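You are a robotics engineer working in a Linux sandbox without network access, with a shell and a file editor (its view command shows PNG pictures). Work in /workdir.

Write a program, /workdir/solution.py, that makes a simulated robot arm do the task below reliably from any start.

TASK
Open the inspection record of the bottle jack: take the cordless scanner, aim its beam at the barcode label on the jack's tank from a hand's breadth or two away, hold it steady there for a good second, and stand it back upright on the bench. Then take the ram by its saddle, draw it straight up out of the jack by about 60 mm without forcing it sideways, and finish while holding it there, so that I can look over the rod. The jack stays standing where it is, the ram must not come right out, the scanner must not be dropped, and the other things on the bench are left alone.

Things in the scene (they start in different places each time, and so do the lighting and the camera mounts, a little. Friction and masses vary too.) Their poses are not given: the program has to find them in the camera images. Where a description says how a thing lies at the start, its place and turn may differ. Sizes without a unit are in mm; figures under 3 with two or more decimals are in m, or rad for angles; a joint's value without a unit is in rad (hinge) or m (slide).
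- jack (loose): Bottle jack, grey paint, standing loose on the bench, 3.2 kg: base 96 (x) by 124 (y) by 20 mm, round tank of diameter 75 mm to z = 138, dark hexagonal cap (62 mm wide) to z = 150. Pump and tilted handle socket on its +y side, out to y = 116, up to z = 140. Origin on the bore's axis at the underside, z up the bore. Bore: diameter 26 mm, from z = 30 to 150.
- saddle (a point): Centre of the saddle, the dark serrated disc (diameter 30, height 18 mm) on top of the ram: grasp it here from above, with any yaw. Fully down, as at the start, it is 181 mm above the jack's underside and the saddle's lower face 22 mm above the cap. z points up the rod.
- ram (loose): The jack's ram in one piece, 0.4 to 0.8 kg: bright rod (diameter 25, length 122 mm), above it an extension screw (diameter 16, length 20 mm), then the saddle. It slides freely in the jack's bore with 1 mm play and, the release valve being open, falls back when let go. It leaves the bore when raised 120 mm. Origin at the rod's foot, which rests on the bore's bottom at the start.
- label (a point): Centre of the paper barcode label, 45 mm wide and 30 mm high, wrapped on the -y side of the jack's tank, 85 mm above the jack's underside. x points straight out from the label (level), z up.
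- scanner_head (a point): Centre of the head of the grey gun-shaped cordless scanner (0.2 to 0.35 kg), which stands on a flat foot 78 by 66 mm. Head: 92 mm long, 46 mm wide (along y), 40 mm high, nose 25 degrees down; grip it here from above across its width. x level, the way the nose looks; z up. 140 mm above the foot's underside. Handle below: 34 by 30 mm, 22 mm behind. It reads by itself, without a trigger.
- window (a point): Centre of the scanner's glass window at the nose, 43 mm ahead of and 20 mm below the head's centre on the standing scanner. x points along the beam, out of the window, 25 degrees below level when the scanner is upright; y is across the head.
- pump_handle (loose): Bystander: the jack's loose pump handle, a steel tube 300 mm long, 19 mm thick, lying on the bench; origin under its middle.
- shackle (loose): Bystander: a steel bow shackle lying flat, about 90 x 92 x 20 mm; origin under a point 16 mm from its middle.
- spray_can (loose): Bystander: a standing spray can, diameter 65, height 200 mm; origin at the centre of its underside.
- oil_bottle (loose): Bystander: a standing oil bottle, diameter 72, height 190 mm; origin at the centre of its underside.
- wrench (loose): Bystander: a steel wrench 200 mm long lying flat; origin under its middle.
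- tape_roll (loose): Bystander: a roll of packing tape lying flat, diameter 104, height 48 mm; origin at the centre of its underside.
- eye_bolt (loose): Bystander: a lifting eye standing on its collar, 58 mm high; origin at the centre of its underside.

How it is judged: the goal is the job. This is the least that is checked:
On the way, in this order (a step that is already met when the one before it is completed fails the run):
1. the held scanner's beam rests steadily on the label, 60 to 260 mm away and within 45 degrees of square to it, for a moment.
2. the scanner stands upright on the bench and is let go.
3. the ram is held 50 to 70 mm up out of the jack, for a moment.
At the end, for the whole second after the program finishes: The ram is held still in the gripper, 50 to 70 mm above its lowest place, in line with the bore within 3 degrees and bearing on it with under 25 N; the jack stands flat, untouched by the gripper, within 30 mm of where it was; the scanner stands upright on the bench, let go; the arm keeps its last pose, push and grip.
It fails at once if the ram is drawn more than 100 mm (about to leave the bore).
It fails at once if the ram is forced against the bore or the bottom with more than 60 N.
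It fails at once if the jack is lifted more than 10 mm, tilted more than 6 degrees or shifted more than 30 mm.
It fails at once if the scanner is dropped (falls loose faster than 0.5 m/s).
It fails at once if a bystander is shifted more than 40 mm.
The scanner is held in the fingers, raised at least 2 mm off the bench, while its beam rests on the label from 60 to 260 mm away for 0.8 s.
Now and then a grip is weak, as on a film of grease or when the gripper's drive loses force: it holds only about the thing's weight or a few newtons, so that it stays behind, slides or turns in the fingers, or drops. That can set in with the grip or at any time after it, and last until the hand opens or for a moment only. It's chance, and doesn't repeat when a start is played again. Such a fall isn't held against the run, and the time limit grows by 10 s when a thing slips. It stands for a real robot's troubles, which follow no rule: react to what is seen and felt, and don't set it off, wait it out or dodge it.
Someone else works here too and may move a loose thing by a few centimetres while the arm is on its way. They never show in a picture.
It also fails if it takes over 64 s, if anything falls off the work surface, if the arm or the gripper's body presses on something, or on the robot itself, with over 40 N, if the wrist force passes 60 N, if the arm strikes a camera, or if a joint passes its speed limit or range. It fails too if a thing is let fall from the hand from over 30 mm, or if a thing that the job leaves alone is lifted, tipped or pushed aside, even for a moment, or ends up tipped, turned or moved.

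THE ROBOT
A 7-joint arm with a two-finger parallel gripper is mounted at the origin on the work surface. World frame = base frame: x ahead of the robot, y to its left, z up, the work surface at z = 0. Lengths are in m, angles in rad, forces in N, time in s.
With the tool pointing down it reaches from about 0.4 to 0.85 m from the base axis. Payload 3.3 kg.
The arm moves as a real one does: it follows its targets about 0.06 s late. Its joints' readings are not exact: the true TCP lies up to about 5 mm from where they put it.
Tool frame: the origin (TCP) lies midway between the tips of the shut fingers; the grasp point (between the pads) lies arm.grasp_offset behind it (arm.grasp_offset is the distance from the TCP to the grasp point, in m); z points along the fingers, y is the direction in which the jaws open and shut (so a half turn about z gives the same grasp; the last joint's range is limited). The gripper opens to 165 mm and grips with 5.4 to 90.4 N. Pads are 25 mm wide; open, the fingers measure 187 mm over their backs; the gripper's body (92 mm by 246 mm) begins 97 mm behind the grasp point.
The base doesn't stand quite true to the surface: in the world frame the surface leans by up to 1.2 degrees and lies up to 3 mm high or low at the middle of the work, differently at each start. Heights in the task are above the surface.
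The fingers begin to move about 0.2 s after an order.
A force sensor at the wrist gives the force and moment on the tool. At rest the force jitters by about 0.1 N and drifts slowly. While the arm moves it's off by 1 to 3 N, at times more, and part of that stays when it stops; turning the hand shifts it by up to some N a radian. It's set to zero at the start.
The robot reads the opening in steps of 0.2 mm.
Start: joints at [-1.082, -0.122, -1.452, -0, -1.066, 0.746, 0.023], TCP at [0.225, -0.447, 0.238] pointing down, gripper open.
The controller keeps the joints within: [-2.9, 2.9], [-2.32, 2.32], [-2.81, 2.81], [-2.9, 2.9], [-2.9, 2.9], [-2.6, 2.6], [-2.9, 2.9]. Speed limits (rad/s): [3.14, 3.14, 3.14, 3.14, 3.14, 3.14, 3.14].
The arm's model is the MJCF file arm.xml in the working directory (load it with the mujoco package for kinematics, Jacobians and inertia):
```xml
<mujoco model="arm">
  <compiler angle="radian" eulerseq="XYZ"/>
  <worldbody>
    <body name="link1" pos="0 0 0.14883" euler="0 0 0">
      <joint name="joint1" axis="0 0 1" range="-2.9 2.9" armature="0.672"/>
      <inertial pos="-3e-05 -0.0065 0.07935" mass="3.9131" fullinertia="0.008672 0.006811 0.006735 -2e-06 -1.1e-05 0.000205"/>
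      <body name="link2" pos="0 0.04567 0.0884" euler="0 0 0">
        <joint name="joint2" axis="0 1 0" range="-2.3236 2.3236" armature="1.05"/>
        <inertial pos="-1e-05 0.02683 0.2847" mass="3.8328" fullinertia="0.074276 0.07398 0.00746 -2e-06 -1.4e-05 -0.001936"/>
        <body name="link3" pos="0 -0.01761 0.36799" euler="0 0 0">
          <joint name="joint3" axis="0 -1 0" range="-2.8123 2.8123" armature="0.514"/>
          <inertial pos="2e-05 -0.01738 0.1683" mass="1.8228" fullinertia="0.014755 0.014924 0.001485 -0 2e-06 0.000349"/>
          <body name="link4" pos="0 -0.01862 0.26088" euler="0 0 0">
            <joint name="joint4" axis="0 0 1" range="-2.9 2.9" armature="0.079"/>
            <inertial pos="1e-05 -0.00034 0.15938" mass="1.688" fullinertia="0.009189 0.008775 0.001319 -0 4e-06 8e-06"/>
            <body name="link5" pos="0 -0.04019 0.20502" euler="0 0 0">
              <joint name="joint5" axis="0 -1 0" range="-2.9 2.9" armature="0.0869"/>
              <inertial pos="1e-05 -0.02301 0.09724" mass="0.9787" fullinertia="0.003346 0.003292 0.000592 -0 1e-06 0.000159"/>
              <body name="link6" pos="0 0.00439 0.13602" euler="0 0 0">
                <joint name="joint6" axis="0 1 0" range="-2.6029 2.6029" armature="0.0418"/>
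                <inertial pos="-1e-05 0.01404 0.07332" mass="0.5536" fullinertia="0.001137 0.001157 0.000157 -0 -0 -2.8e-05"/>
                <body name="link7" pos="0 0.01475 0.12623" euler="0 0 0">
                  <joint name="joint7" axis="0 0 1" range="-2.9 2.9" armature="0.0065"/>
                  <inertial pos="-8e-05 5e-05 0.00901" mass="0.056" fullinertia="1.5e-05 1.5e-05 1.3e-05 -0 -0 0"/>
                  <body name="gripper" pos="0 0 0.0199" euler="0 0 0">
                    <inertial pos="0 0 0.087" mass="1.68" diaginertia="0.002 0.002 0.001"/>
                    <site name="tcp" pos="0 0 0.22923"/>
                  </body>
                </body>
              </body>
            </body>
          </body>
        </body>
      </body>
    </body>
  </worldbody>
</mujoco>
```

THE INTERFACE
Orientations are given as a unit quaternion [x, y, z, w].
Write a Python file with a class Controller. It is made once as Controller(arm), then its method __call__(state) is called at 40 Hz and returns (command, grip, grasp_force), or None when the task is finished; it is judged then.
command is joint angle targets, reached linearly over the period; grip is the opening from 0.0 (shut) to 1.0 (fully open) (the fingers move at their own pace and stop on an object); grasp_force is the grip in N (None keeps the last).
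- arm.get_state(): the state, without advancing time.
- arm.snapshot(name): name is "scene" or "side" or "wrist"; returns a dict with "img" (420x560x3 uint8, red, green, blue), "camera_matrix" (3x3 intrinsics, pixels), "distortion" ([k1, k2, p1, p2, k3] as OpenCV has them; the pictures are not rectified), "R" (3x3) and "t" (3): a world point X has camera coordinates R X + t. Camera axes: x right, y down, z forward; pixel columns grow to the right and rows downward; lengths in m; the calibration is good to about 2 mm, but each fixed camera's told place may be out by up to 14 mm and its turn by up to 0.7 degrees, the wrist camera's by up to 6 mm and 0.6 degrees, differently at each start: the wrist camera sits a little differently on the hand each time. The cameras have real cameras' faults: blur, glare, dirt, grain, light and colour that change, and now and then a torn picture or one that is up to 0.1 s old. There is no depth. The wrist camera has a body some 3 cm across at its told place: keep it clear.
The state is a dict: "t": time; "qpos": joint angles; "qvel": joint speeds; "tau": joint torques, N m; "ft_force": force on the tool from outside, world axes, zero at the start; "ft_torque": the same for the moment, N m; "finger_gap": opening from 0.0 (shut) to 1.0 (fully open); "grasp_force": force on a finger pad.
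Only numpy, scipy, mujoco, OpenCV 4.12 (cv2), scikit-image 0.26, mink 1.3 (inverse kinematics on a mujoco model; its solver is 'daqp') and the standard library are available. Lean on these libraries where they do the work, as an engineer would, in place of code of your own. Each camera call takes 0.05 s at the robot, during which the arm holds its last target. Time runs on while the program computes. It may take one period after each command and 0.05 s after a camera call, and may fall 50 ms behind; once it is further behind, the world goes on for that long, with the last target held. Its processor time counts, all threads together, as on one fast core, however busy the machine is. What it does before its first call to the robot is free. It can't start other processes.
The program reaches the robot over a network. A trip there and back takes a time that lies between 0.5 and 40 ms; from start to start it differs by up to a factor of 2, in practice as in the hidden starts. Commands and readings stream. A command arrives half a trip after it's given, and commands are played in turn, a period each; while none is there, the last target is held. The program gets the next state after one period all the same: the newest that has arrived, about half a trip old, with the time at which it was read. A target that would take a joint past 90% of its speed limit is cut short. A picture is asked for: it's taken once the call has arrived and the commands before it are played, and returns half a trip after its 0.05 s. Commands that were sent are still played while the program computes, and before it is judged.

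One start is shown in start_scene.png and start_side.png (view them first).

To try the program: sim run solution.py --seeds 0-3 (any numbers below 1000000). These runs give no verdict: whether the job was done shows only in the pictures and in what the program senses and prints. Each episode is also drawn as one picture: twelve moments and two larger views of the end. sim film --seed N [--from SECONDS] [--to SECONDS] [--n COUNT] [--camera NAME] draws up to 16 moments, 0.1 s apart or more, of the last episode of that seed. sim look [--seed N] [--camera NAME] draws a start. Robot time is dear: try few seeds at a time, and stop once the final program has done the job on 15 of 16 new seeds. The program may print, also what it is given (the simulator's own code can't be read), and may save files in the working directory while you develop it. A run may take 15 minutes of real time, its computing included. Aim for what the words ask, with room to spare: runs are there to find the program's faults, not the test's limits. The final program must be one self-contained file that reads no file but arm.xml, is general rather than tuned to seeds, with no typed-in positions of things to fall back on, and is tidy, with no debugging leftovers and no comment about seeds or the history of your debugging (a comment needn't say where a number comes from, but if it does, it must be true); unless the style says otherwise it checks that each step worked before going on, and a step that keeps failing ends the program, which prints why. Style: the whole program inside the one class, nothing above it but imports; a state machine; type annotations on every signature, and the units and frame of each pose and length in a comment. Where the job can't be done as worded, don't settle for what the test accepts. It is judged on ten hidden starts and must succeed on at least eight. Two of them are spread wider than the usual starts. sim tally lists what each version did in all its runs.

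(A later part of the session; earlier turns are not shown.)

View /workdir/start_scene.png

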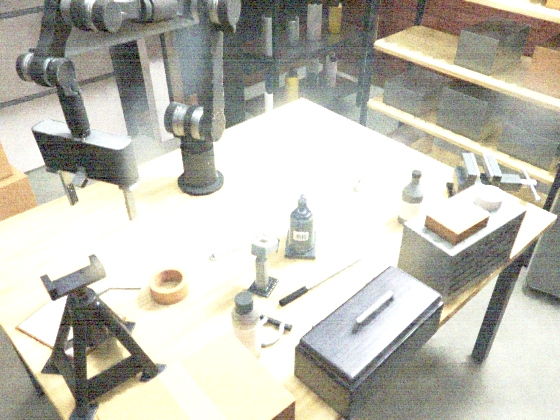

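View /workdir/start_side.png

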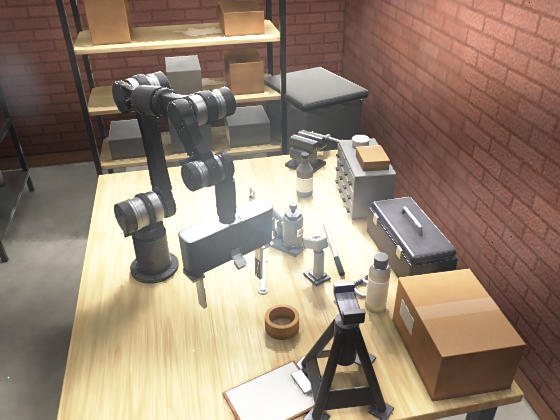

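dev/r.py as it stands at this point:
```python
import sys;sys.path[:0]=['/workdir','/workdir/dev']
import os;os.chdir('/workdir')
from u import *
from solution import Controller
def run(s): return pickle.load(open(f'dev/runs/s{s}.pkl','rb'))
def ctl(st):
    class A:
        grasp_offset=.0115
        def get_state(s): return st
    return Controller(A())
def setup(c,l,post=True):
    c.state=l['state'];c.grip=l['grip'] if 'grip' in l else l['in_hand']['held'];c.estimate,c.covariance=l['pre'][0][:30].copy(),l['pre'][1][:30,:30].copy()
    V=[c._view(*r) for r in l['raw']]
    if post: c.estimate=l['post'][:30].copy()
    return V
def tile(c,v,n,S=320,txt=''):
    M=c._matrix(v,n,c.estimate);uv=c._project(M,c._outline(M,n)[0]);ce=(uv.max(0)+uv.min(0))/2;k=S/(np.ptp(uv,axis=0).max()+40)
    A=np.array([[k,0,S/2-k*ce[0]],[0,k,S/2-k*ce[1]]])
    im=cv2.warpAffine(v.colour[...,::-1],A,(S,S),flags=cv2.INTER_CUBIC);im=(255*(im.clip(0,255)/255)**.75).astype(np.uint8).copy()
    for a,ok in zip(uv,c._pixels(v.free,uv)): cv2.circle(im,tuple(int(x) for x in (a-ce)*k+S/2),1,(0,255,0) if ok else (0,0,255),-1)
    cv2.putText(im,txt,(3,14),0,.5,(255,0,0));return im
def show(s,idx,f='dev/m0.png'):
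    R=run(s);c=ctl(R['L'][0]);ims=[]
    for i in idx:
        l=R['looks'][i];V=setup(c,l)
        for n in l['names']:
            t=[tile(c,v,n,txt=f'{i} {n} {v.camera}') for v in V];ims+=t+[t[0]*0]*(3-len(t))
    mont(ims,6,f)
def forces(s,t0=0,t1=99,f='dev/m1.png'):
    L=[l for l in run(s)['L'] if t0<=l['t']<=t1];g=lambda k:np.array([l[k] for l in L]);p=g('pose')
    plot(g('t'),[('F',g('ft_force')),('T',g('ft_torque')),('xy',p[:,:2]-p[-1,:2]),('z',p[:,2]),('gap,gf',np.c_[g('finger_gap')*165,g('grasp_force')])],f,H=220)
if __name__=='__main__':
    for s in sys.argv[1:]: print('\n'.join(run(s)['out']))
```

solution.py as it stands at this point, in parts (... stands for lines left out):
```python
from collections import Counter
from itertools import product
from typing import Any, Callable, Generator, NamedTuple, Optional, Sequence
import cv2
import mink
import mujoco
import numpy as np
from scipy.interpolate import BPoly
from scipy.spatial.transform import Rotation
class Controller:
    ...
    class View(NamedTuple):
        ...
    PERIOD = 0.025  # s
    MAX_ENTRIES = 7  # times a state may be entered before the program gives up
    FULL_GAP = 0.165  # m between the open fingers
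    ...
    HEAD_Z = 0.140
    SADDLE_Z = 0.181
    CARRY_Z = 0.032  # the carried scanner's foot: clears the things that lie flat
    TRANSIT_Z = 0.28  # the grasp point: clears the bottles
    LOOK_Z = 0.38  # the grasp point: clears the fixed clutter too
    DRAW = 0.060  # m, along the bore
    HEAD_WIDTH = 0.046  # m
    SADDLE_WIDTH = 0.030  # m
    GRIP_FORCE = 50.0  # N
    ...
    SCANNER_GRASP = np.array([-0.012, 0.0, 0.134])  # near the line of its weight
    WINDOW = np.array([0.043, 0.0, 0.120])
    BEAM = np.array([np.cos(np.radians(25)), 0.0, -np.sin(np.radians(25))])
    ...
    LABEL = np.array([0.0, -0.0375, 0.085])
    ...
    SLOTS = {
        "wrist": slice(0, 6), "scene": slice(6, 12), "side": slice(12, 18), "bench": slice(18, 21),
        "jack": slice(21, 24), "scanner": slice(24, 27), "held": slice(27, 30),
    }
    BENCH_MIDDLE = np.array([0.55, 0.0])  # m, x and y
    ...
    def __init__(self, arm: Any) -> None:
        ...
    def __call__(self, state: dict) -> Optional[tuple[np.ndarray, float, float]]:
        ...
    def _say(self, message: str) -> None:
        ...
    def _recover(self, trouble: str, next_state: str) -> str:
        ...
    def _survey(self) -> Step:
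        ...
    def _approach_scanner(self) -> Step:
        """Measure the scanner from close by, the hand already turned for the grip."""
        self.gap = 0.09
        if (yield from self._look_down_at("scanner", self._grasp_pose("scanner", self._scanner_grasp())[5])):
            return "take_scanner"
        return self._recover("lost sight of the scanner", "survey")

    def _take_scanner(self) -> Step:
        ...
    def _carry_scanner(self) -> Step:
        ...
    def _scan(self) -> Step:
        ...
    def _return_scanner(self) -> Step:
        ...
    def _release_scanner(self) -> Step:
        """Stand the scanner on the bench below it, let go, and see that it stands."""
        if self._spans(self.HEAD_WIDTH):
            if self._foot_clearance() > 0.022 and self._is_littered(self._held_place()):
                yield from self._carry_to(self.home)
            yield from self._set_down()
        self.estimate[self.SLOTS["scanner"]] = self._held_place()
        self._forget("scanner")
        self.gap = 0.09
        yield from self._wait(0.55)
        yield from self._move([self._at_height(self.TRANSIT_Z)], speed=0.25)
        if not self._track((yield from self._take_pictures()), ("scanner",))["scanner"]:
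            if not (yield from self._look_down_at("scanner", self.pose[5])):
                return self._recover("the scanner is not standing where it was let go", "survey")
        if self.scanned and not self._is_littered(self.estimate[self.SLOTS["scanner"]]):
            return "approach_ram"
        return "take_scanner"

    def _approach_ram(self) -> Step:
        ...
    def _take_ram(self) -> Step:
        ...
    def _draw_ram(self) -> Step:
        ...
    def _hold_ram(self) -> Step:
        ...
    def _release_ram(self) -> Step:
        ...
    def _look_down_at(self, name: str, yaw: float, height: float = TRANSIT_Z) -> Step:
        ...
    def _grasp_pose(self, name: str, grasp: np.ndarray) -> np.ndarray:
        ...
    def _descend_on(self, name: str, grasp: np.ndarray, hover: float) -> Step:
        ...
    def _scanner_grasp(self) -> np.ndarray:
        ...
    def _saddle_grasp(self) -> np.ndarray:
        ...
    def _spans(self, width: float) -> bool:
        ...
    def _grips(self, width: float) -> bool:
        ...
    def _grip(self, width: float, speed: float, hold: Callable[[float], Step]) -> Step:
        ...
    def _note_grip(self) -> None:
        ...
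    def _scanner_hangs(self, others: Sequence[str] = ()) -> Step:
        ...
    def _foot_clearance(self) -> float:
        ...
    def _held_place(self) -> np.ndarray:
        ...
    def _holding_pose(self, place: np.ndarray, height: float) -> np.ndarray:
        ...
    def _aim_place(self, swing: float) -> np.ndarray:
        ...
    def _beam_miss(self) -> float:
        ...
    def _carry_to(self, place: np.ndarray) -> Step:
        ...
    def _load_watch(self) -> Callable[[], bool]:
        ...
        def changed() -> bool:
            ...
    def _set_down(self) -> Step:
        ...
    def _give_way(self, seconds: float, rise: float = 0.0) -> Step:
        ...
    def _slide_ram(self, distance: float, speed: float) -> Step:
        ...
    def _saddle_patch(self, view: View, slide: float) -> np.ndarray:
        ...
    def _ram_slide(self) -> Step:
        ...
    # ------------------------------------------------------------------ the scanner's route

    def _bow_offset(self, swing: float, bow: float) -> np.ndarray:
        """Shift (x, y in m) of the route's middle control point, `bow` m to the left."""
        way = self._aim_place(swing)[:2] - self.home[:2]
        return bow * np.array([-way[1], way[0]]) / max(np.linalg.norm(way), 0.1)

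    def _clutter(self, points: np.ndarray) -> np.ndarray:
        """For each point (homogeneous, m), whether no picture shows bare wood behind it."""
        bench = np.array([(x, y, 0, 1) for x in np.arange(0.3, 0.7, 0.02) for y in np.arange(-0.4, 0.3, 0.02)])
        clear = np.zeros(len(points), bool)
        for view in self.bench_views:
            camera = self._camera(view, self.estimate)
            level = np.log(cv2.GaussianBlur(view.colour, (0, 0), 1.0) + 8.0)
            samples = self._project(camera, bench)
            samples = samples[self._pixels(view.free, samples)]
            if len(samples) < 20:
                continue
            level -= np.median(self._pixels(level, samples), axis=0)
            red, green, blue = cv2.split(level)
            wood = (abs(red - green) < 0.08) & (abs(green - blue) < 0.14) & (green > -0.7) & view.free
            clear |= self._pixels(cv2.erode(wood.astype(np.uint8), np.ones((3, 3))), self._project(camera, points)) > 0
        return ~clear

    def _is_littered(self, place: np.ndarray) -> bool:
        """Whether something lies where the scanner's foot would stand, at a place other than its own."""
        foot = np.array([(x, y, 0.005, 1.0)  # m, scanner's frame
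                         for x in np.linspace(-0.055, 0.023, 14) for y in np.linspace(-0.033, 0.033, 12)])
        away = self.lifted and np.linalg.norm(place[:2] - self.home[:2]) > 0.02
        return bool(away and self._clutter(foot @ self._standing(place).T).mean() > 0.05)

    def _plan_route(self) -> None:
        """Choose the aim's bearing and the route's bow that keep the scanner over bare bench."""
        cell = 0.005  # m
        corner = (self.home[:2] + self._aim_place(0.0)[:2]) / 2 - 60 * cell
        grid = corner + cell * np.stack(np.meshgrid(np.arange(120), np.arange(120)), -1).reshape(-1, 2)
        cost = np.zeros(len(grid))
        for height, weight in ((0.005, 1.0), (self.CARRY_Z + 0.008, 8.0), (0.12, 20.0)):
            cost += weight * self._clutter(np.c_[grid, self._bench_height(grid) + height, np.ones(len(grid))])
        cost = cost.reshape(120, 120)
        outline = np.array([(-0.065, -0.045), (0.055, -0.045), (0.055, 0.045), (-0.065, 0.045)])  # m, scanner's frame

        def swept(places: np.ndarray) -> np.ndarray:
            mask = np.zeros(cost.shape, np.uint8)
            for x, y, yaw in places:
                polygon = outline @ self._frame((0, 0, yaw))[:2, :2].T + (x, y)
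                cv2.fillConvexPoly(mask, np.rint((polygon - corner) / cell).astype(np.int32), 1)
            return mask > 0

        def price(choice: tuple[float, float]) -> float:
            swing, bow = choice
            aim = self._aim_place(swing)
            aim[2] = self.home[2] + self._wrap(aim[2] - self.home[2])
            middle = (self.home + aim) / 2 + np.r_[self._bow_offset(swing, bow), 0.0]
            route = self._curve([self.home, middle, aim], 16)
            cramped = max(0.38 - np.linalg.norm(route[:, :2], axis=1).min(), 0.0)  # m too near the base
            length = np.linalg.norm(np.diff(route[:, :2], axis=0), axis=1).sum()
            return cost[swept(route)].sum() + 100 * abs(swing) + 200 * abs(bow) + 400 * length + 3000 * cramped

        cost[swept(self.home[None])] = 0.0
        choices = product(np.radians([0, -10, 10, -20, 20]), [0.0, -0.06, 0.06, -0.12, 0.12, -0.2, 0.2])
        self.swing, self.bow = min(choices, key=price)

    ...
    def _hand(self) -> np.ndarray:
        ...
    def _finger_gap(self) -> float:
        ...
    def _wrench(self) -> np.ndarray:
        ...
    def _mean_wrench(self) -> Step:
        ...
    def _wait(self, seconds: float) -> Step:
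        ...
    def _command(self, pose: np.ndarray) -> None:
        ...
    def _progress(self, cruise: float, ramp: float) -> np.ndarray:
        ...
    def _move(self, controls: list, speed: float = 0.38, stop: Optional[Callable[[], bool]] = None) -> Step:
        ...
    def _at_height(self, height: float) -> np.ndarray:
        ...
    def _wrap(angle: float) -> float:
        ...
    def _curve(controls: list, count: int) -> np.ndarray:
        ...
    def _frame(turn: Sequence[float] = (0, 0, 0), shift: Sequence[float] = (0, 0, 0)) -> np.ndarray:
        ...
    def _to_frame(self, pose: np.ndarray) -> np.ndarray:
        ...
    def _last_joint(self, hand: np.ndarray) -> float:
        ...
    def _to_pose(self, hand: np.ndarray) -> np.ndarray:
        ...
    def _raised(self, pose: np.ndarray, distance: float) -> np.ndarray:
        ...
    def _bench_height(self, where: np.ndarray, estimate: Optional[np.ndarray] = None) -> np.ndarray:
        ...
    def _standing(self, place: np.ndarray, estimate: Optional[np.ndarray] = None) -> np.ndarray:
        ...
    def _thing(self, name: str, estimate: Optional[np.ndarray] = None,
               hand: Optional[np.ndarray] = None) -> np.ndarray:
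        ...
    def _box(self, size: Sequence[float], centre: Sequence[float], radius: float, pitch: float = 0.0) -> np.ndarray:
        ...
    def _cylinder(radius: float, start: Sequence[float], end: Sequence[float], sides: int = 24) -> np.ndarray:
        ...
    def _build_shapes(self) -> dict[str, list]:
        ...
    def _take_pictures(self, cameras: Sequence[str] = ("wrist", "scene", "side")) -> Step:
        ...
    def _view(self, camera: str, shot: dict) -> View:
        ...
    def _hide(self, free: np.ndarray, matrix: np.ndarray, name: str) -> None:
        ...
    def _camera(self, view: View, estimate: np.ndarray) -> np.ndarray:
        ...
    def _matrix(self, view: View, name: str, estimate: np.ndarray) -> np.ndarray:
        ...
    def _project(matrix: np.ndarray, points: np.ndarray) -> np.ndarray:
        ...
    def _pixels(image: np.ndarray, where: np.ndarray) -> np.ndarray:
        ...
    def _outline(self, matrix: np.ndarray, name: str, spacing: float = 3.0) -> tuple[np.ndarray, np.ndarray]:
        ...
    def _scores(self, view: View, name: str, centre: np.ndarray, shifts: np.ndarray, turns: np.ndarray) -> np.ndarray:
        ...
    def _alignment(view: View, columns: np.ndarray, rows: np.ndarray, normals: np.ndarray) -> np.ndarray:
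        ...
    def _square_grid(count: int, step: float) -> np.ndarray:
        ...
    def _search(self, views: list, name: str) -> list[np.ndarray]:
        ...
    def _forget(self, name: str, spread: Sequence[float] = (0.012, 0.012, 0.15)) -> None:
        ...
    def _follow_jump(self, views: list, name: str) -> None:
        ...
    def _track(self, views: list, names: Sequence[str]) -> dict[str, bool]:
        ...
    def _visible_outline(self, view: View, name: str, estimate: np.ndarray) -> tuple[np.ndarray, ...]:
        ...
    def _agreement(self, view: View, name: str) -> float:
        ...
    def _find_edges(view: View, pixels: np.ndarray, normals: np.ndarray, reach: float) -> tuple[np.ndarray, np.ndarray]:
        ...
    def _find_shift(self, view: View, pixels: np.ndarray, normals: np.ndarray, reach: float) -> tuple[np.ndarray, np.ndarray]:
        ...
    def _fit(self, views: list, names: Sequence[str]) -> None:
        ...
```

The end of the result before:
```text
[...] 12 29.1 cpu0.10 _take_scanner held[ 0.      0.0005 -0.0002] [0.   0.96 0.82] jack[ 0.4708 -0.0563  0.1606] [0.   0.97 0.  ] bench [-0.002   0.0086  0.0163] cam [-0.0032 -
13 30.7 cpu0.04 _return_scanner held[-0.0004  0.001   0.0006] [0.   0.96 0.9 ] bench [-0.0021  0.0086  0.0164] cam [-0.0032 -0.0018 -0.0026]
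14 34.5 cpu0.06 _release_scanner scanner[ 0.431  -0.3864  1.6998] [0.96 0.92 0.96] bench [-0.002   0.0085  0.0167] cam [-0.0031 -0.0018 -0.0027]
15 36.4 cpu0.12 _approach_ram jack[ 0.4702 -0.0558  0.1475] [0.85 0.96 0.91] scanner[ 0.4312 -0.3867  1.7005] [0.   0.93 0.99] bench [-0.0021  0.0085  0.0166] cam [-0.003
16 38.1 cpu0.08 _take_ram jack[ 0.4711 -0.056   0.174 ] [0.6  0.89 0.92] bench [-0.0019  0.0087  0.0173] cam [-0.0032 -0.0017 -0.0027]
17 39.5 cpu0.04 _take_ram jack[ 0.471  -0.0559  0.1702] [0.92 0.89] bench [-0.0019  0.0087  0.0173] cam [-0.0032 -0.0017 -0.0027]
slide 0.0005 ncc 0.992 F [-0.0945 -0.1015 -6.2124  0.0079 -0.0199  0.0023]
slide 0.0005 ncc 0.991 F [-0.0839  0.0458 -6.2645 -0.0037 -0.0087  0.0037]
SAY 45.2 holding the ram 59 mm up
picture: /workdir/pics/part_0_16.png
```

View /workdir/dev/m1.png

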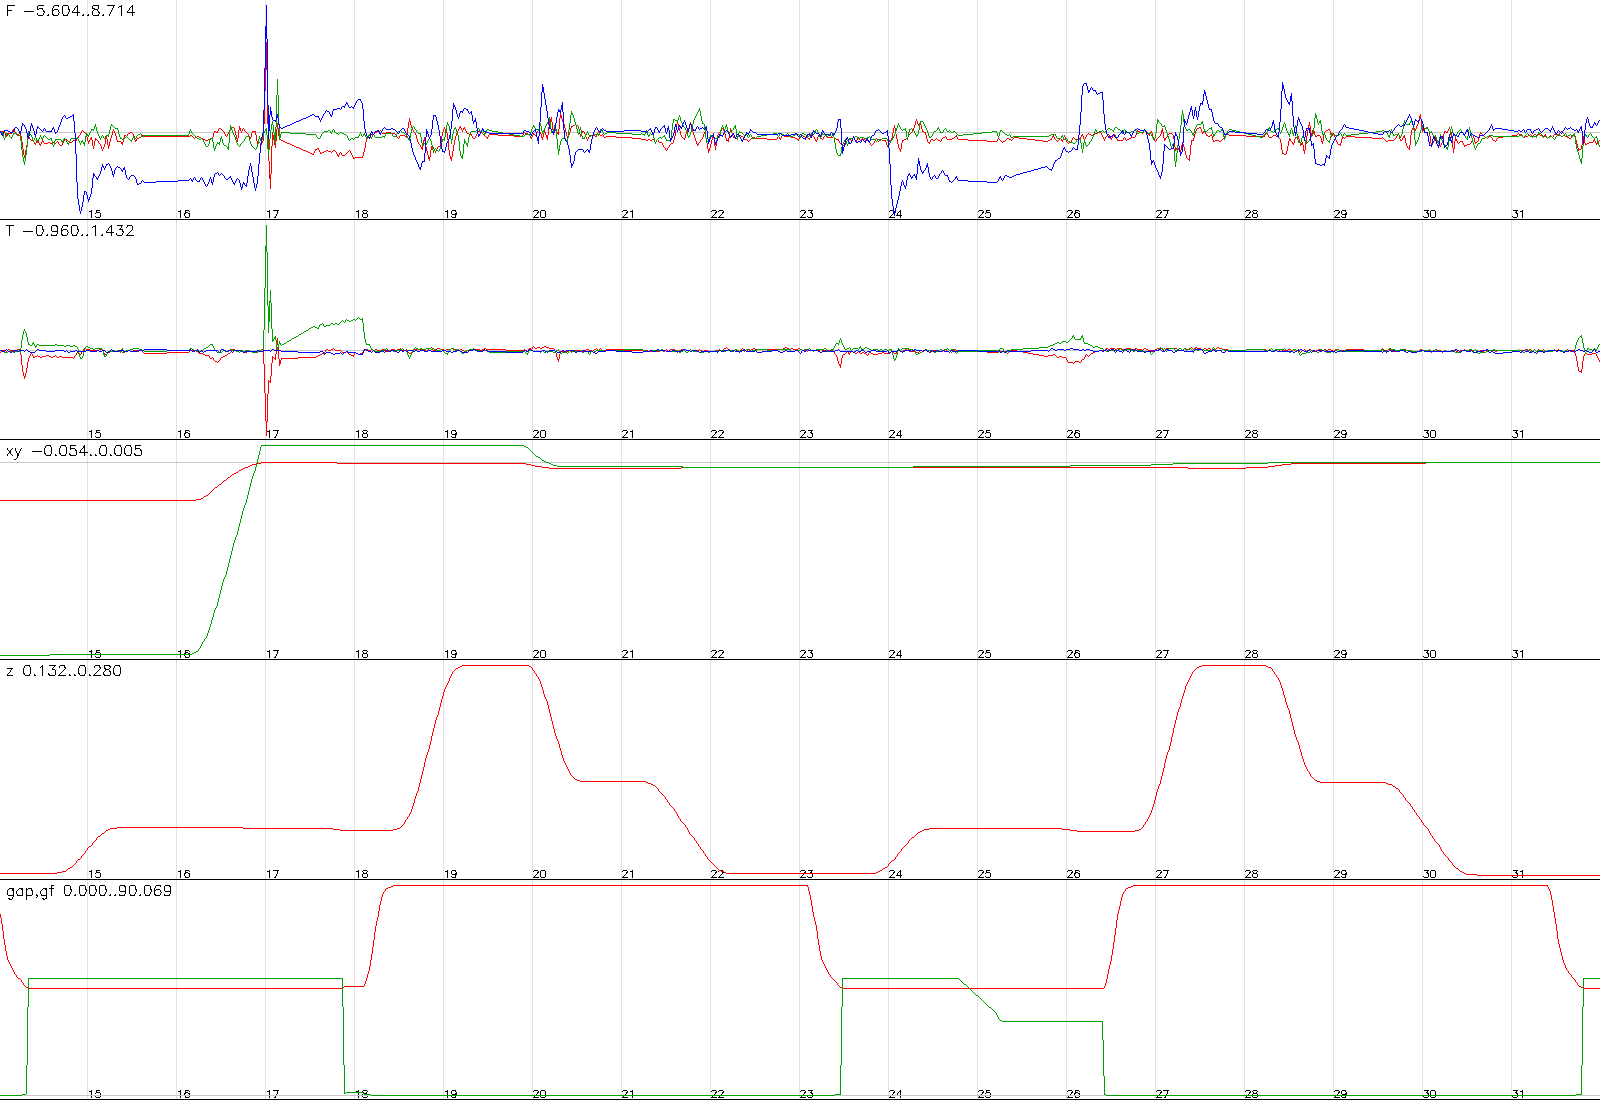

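```bash
cd /workdir; sed -i 's/self.gap = 0.09$/self.gap = 0.08/' solution.py
bash dev/goi.sh 18 '[("_scan",0.6,.17,0.5),("_draw_ram",1.2,.15,0.6),("_hold_ram",0.,.2,0.6)]'; python dev/r.py 18 | grep -E "slide|held" | cut -c1-130
cd dev; cat > t3.py <<'E'
from r import *
ims=[]
for s in map(int,sys.argv[1:]):
    R=run(s);c=ctl(R['L'][0]);P=R['plan'];V=[]
    l=R['looks'][0];setup(c,l);c.state=[x for x in R['L'] if x['t']<l['state']['t'] and abs(x['pose'][2]-.45)<1e-4][-5];V=[c._view(*r) for r in R['raw0']]
    for l in R['looks'][:3]: V.append(setup(c,l)[0])
    c.estimate=P['x'];c.bench_views=V;c.home=P['home']
    g=np.stack(np.meshgrid(np.arange(.85,.2,-.0025),np.arange(.3,-.55,-.0025),indexing='ij'),-1);sh=g.shape[:2];g=g.reshape(-1,2)
    m=[c._clutter(np.c_[g,c._bench_height(g)+h,np.ones(len(g))]).reshape(sh) for h in (.005,.04,.12)]
    im=(255-np.dstack(m)*[200,200,200]).astype(np.uint8).copy()
    px=lambda p:np.c_[(.3-p[:,1])/.0025,(.85-p[:,0])/.0025].astype(np.int32)
    aim=c._aim_place(P['swing']);mid=(c.home+aim)/2+np.r_[c._bow_offset(P['swing'],P['bow']),0]
    for x,y,a in c._curve([c.home,mid,aim],5): cv2.polylines(im,[px(np.array([(-.055,-.033),(.023,-.033),(.023,.033),(-.055,.033)])@c._frame((0,0,a))[:2,:2].T+(x,y))],True,(0,0,255))
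    cv2.putText(im,str(s),(5,20),0,.7,(0,160,0),2);ims.append(im)
mont(ims,5,'dev/m0.png')
E
python t3.py 0 1 3 4 5 7 8 9 10 11 12 13 14 15 16 17 18
```

View /workdir/dev/m0.png

```text
seed 18: ran (39.34 s, 2.29 s of it while the program computed)
  peaks (forces smoothed over 0.04 s; joint_speed as a share of its limit): {'wrist_N': 8.4, 'joint_speed': 0.68}; upsets: ['scanner was moved 35 mm at 9.9 s']
  printed:
    10.6 jump scanner [0.032 0.02  0.   ]
    INJECT 18.9917 ('_scan', 0.6, 0.17, 0.5)
     20.4 s: label scanned, the beam 2 mm from its centre
    INJECT 35.3333 ('_draw_ram', 1.2, 0.15, 0.6)
    INJECT 36.6333 ('_hold_ram', 0.0, 0.2, 0.6)
     38.0 s: holding the ram 60 mm up
    dev/runs/1799224306764555903.pkl
seed 18 drawn, picture: /workdir/pics/film_28_18.png
1 run
6 15.7 cpu0.10 _take_scanner held[-0.0001  0.0004 -0.0011] [0.   0.89 0.43] jack[0.6183 0.0407 0.1243] [0.  0.9 0. ] bench [-0.000
7 16.8 cpu0.04 _carry_scanner held[-0.0001  0.0008  0.0007] [0.   0.78 0.57] bench [-0.0002  0.0247  0.0079] cam [ 0.0001  0.0036 
8 18.8 cpu0.11 _scan held[ 0.0002  0.0007 -0.0005] [0.   0.93 0.79] jack[0.6178 0.0408 0.124 ] [0.   0.87 0.  ] bench [-0.0002  0.
9 20.4 cpu0.10 _scan held[0.0003 0.0007 0.0003] [0.   0.93 0.82] jack[0.6176 0.0408 0.1238] [0.   0.89 0.  ] bench [-0.0003  0.024
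10 22.6 cpu0.05 _return_scanner held[0.     0.0007 0.0048] [0.   0.84 0.41] bench [-0.0003  0.0243  0.008 ] cam [-0.0001  0.0035 -
11 23.6 cpu0.04 _return_scanner held[-0.0002  0.001   0.0058] [0.   0.85 0.42] bench [-0.0004  0.0243  0.0081] cam [-0.0001  0.003
slide 0.0 ncc 0.997 F [ 0.3154 -0.2707 -7.9441 -0.0142  0.0042 -0.0067]
slide 0.0 ncc 0.997 F [ 0.2617 -0.1492 -7.6343 -0.0054 -0.0033 -0.0085]
```

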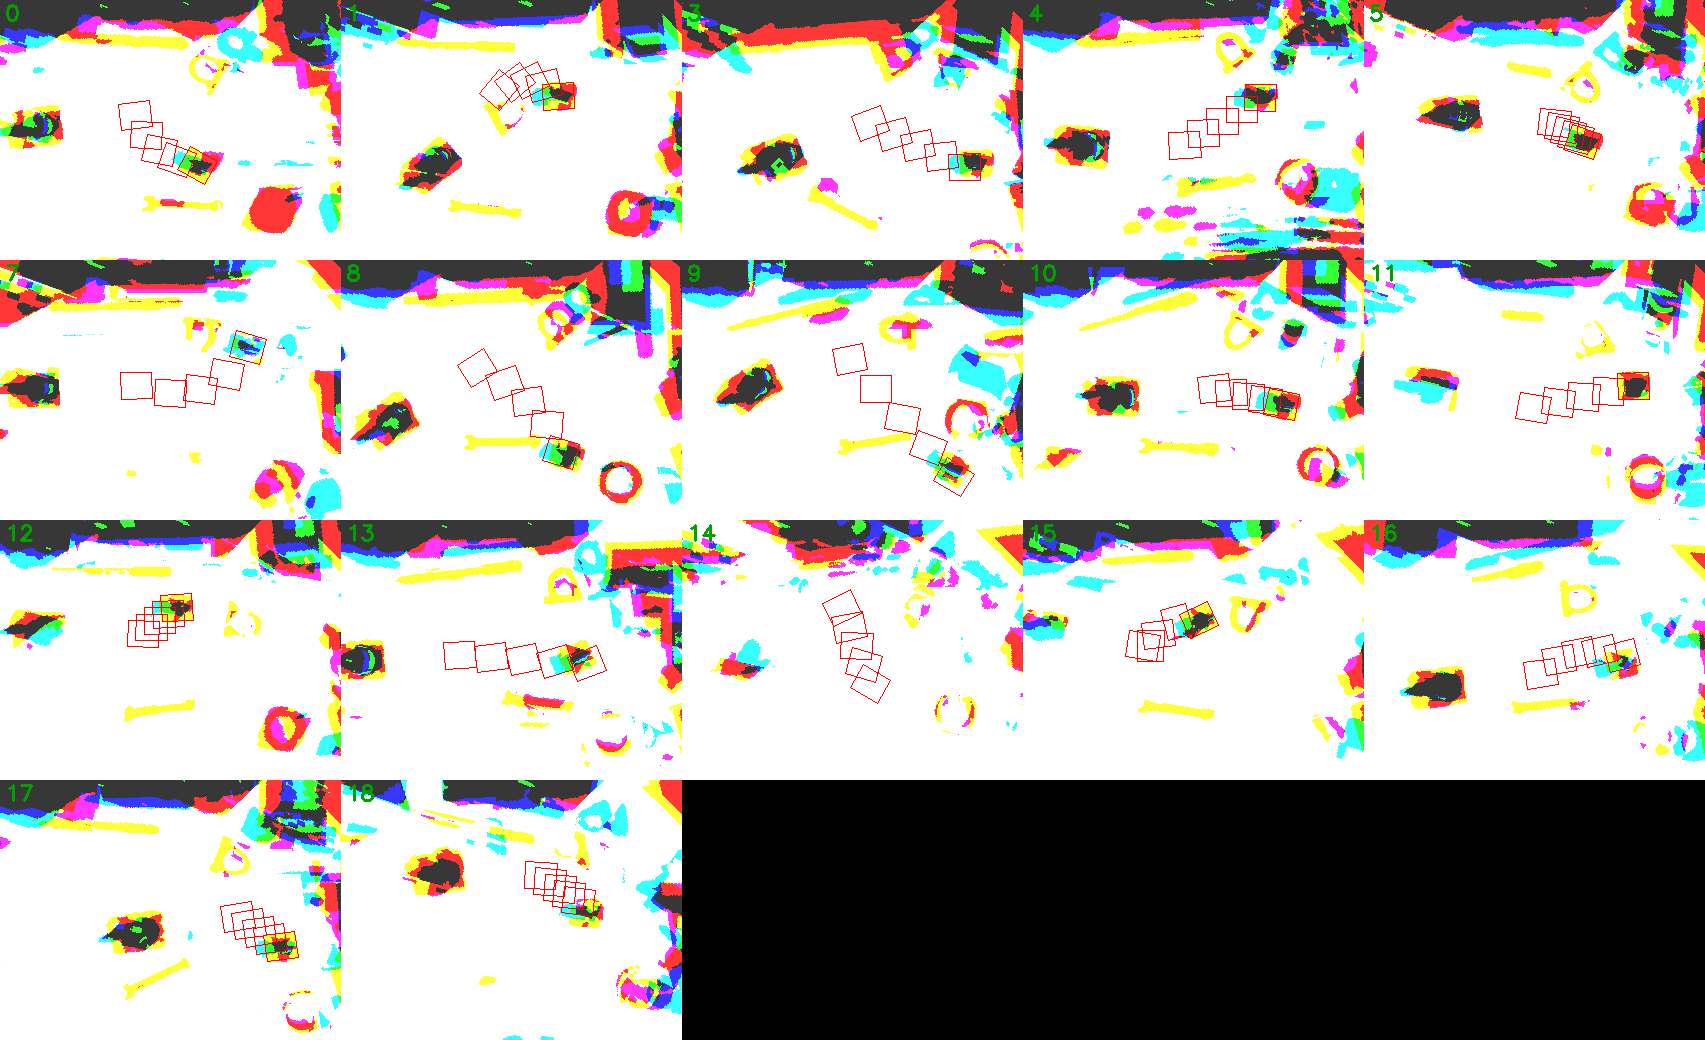

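```bash
cd /workdir/dev; cat > t4.py <<'E'
from r import *
ims=[]
for s in map(int,sys.argv[1:]):
    R=run(s);c=ctl(R['L'][0]);l=R['looks'][0];setup(c,l);c.state=[x for x in R['L'] if x['t']<l['state']['t'] and abs(x['pose'][2]-.45)<1e-4][-5];V=[c._view(*r) for r in R['raw0']]
    for v in V:
        if hasattr(c,'_bare_wood'): wood=c._bare_wood(v)
        else:
            bench = np.array([(x, y, 0, 1) for x in np.arange(0.3, 0.7, 0.02) for y in np.arange(-0.4, 0.3, 0.02)])
            level = np.log(cv2.GaussianBlur(v.colour, (0, 0), 1.0) + 8.0);sa=c._project(c._camera(v,c.estimate),bench);sa=sa[c._pixels(v.free,sa)]
            m=np.median(c._pixels(level,sa),axis=0);print(s,v.camera,np.exp(m)-8);r,g,b=cv2.split(level-m);wood=(abs(r-g)<.08)&(abs(g-b)<.14)&(g>-.7)&v.free
        im=v.colour[...,::-1].astype(np.uint8).copy();im[wood>0]=im[wood>0]*.6+np.array([0,100,0]);ims.append(im)
mont(ims,3,'dev/m0.png')
E
python t4.py 14 11 7 18
```

View /workdir/dev/m0.png

```text
14 wrist [128.0667  97.4467  75.3451]
14 scene [237.4478 213.2267 160.1101]
14 side [254.6632 251.7584 231.2962]
11 wrist [169.143  149.489  107.5334]
11 scene [210.9108 176.9013 132.7944]
11 side [254.5925 250.3015 219.6208]
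7 wrist [117.9176 108.4663  86.1884]
7 scene [144.0198 116.1837  92.7313]
7 side [254.4938 249.7811 216.7525]
18 wrist [95.2453 76.2819 52.6426]
18 scene [194.163  161.9651 123.9525]
18 side [253.8598 244.6431 215.613 ]
```

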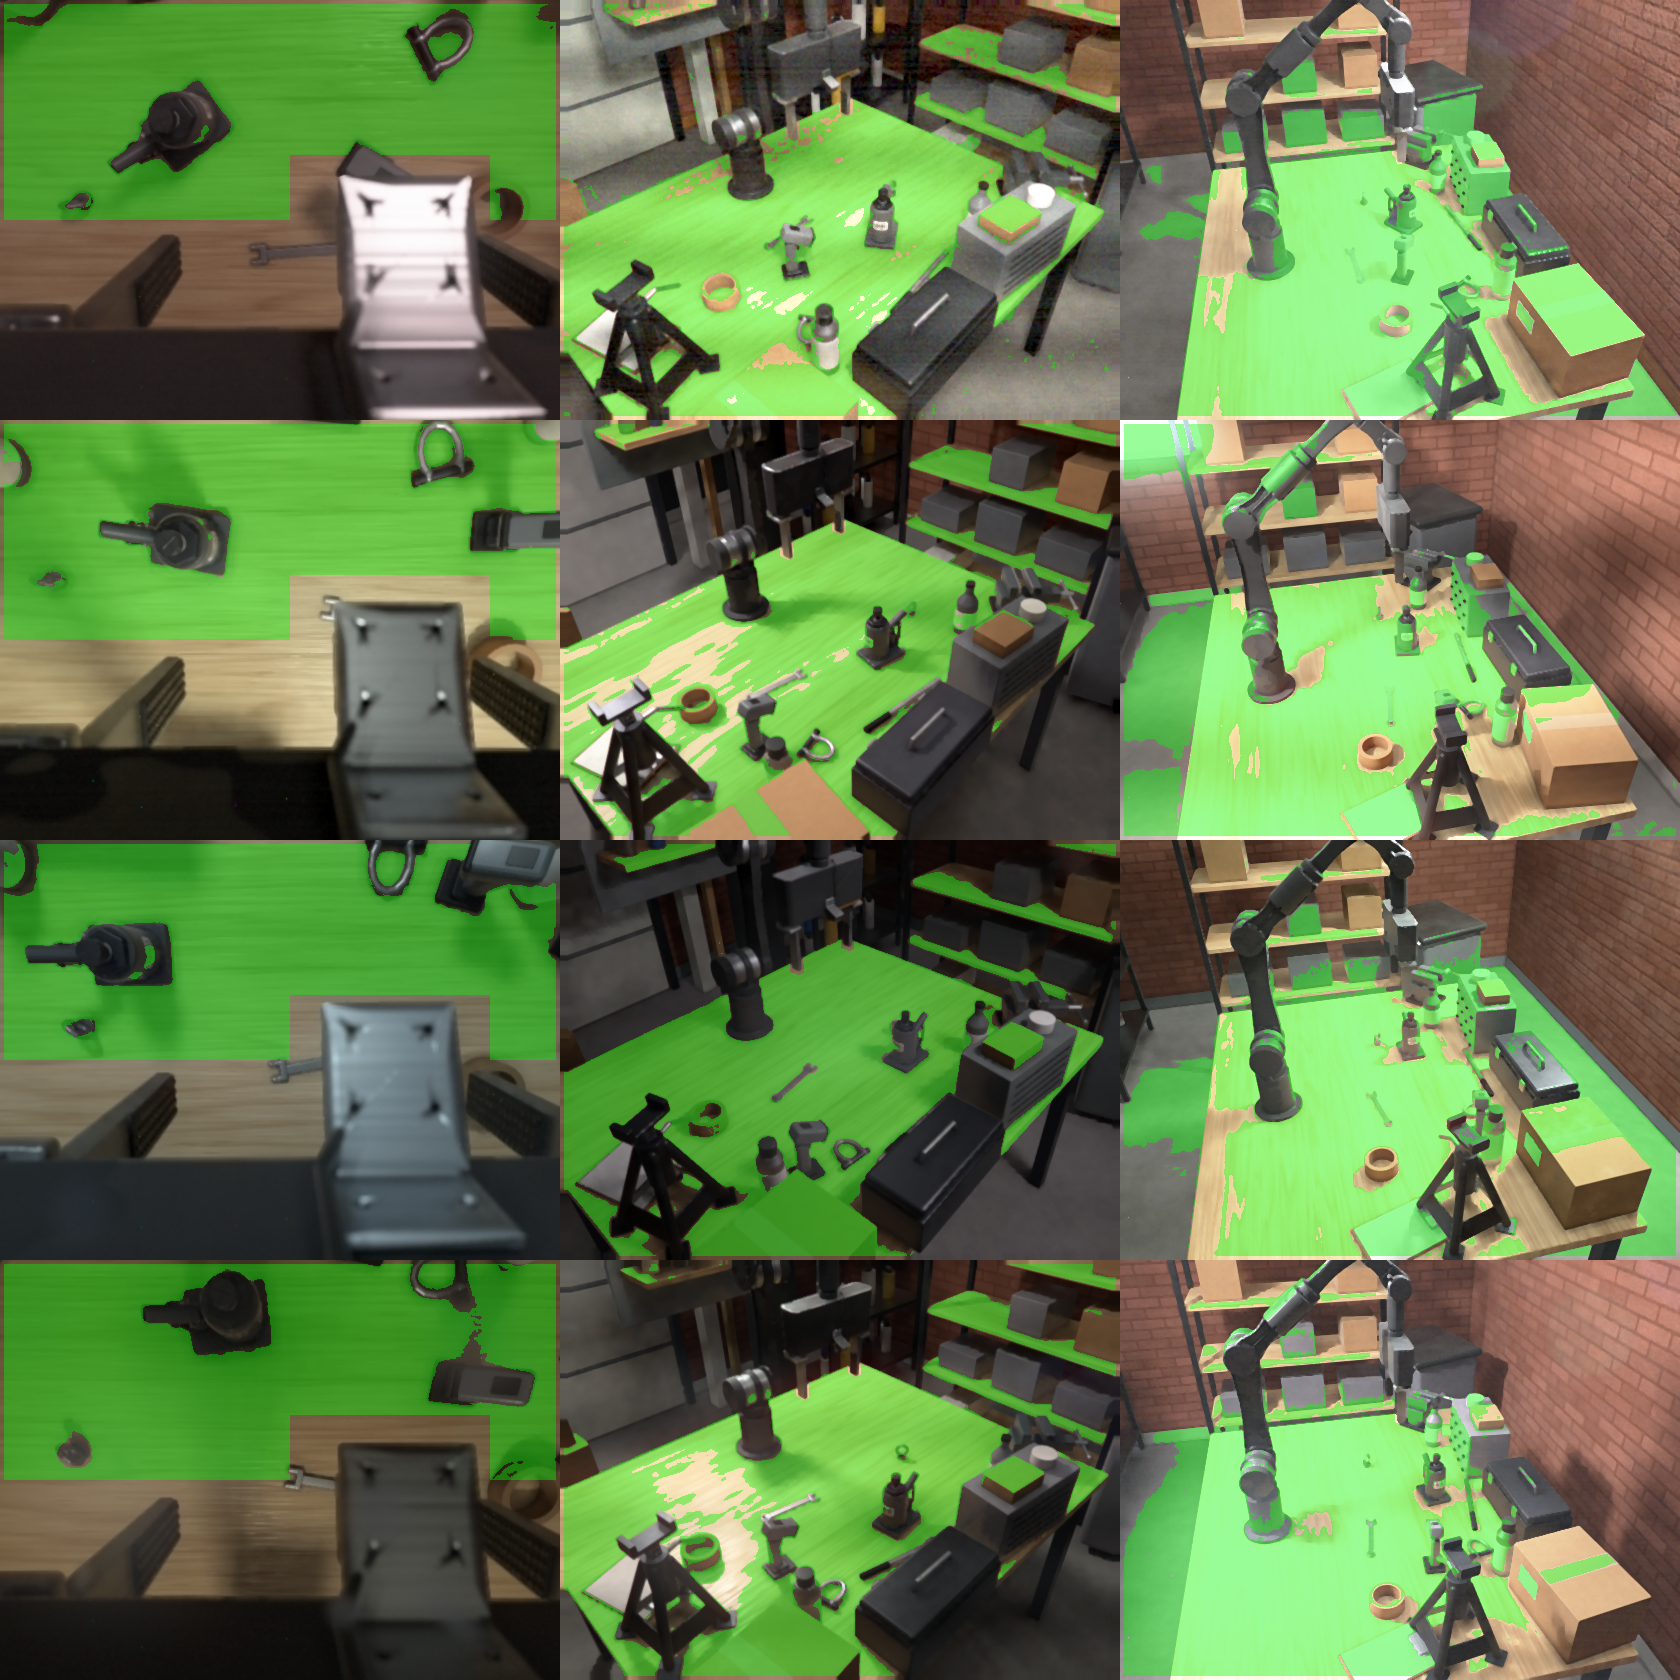

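```bash
cd /workdir; python - <<'E'
s=open('solution.py').read()
def rep(a,b):
    global s
    assert s.count(a)==1,(s.count(a),a)
    s=s.replace(a,b)
def between(a,b,new):
    global s
    i=s.index(a);j=s.index(b,i);s=s[:i]+new+s[j:]
between('    def _clutter(','    def _is_littered','''    def _bare_wood(self, view: View) -> Optional[np.ndarray]:
        """The pixels that have the bench's colour and no edge; None if the picture can't tell."""
        bench = np.c_[self.BENCH_MIDDLE + self._square_grid(25, 0.02) - (0.05, 0.05), np.zeros(625), np.ones(625)]
        samples = self._project(self._camera(view, self.estimate), bench)
        samples = samples[self._pixels(view.free, samples)]
        level = np.log(cv2.GaussianBlur(view.colour, (0, 0), 1.0) + 8.0)
        typical = np.median(self._pixels(level, samples), axis=0) if len(samples) > 20 else None
        if typical is None or typical[1] > np.log(245):  # out of view, or washed out
            return None
        red, green, blue = cv2.split(level - typical)
        wood = (abs(red - green) < 0.07) & (abs(green - blue) < 0.14) & (green > -0.7)
        wood &= np.hypot(view.direction[..., 0], view.direction[..., 1]) < 0.7
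        return cv2.erode(wood.astype(np.uint8), np.ones((3, 3))) > 0

    def _clutter(self, points: np.ndarray) -> np.ndarray:
        """How surely (0 to 1) each point (homogeneous, m) is inside something: few views see wood behind it."""
        looks, blocked = np.zeros(len(points)), np.zeros(len(points))
        for view in self.bench_views:
            wood = self._bare_wood(view)
            if wood is not None:
                pixels = self._project(self._camera(view, self.estimate), points)
                shown = self._pixels(view.free, pixels)
                looks += shown
                blocked += shown & ~self._pixels(wood, pixels)
        return np.clip(((blocked + 0.25) / (looks + 0.5) - 0.45) / 0.4, 0.0, 1.0)

''')
between('        cost = np.zeros(len(grid))','        outline = np.array','''        layers = [np.c_[grid, self._bench_height(grid) + height, np.ones(len(grid))]
                  for height in (0.005, self.CARRY_Z + 0.008, 0.12)]  # m: flat, in the foot's way, tall
        flat, low, tall = self._clutter(np.vstack(layers)).reshape(3, 120, 120)
        cost = flat + cv2.GaussianBlur(10 * low ** 2 + 10 * tall ** 2, (0, 0), 1.5)
''')
rep(".T).mean() > 0.05)",".T).mean() > 0.12)")
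open('solution.py','w').write(s)
t=open('dev/t3.py').read().replace("    aim=c._aim","    c._plan_route();P['swing'],P['bow']=c.swing,c.bow\n    aim=c._aim")
open('dev/t3.py','w').write(t)
E
cd dev; python t3.py 0 1 3 4 5 7 8 9 10 11 12 13 14 15 16 17 18
python - <<'E'
from r import *
R=run(9);ims=[]
for i in (0,3,9,13,16):
    im=[r for r in R['looks'][i]['raw'] if r[0]=='side'][0][1];ims.append(crop(im,np.array([.38,-.36,.03]),.16,380)[0])
mont(ims,5,'dev/m1.png')
E
```

View /workdir/dev/m0.png

View /workdir/dev/m1.png

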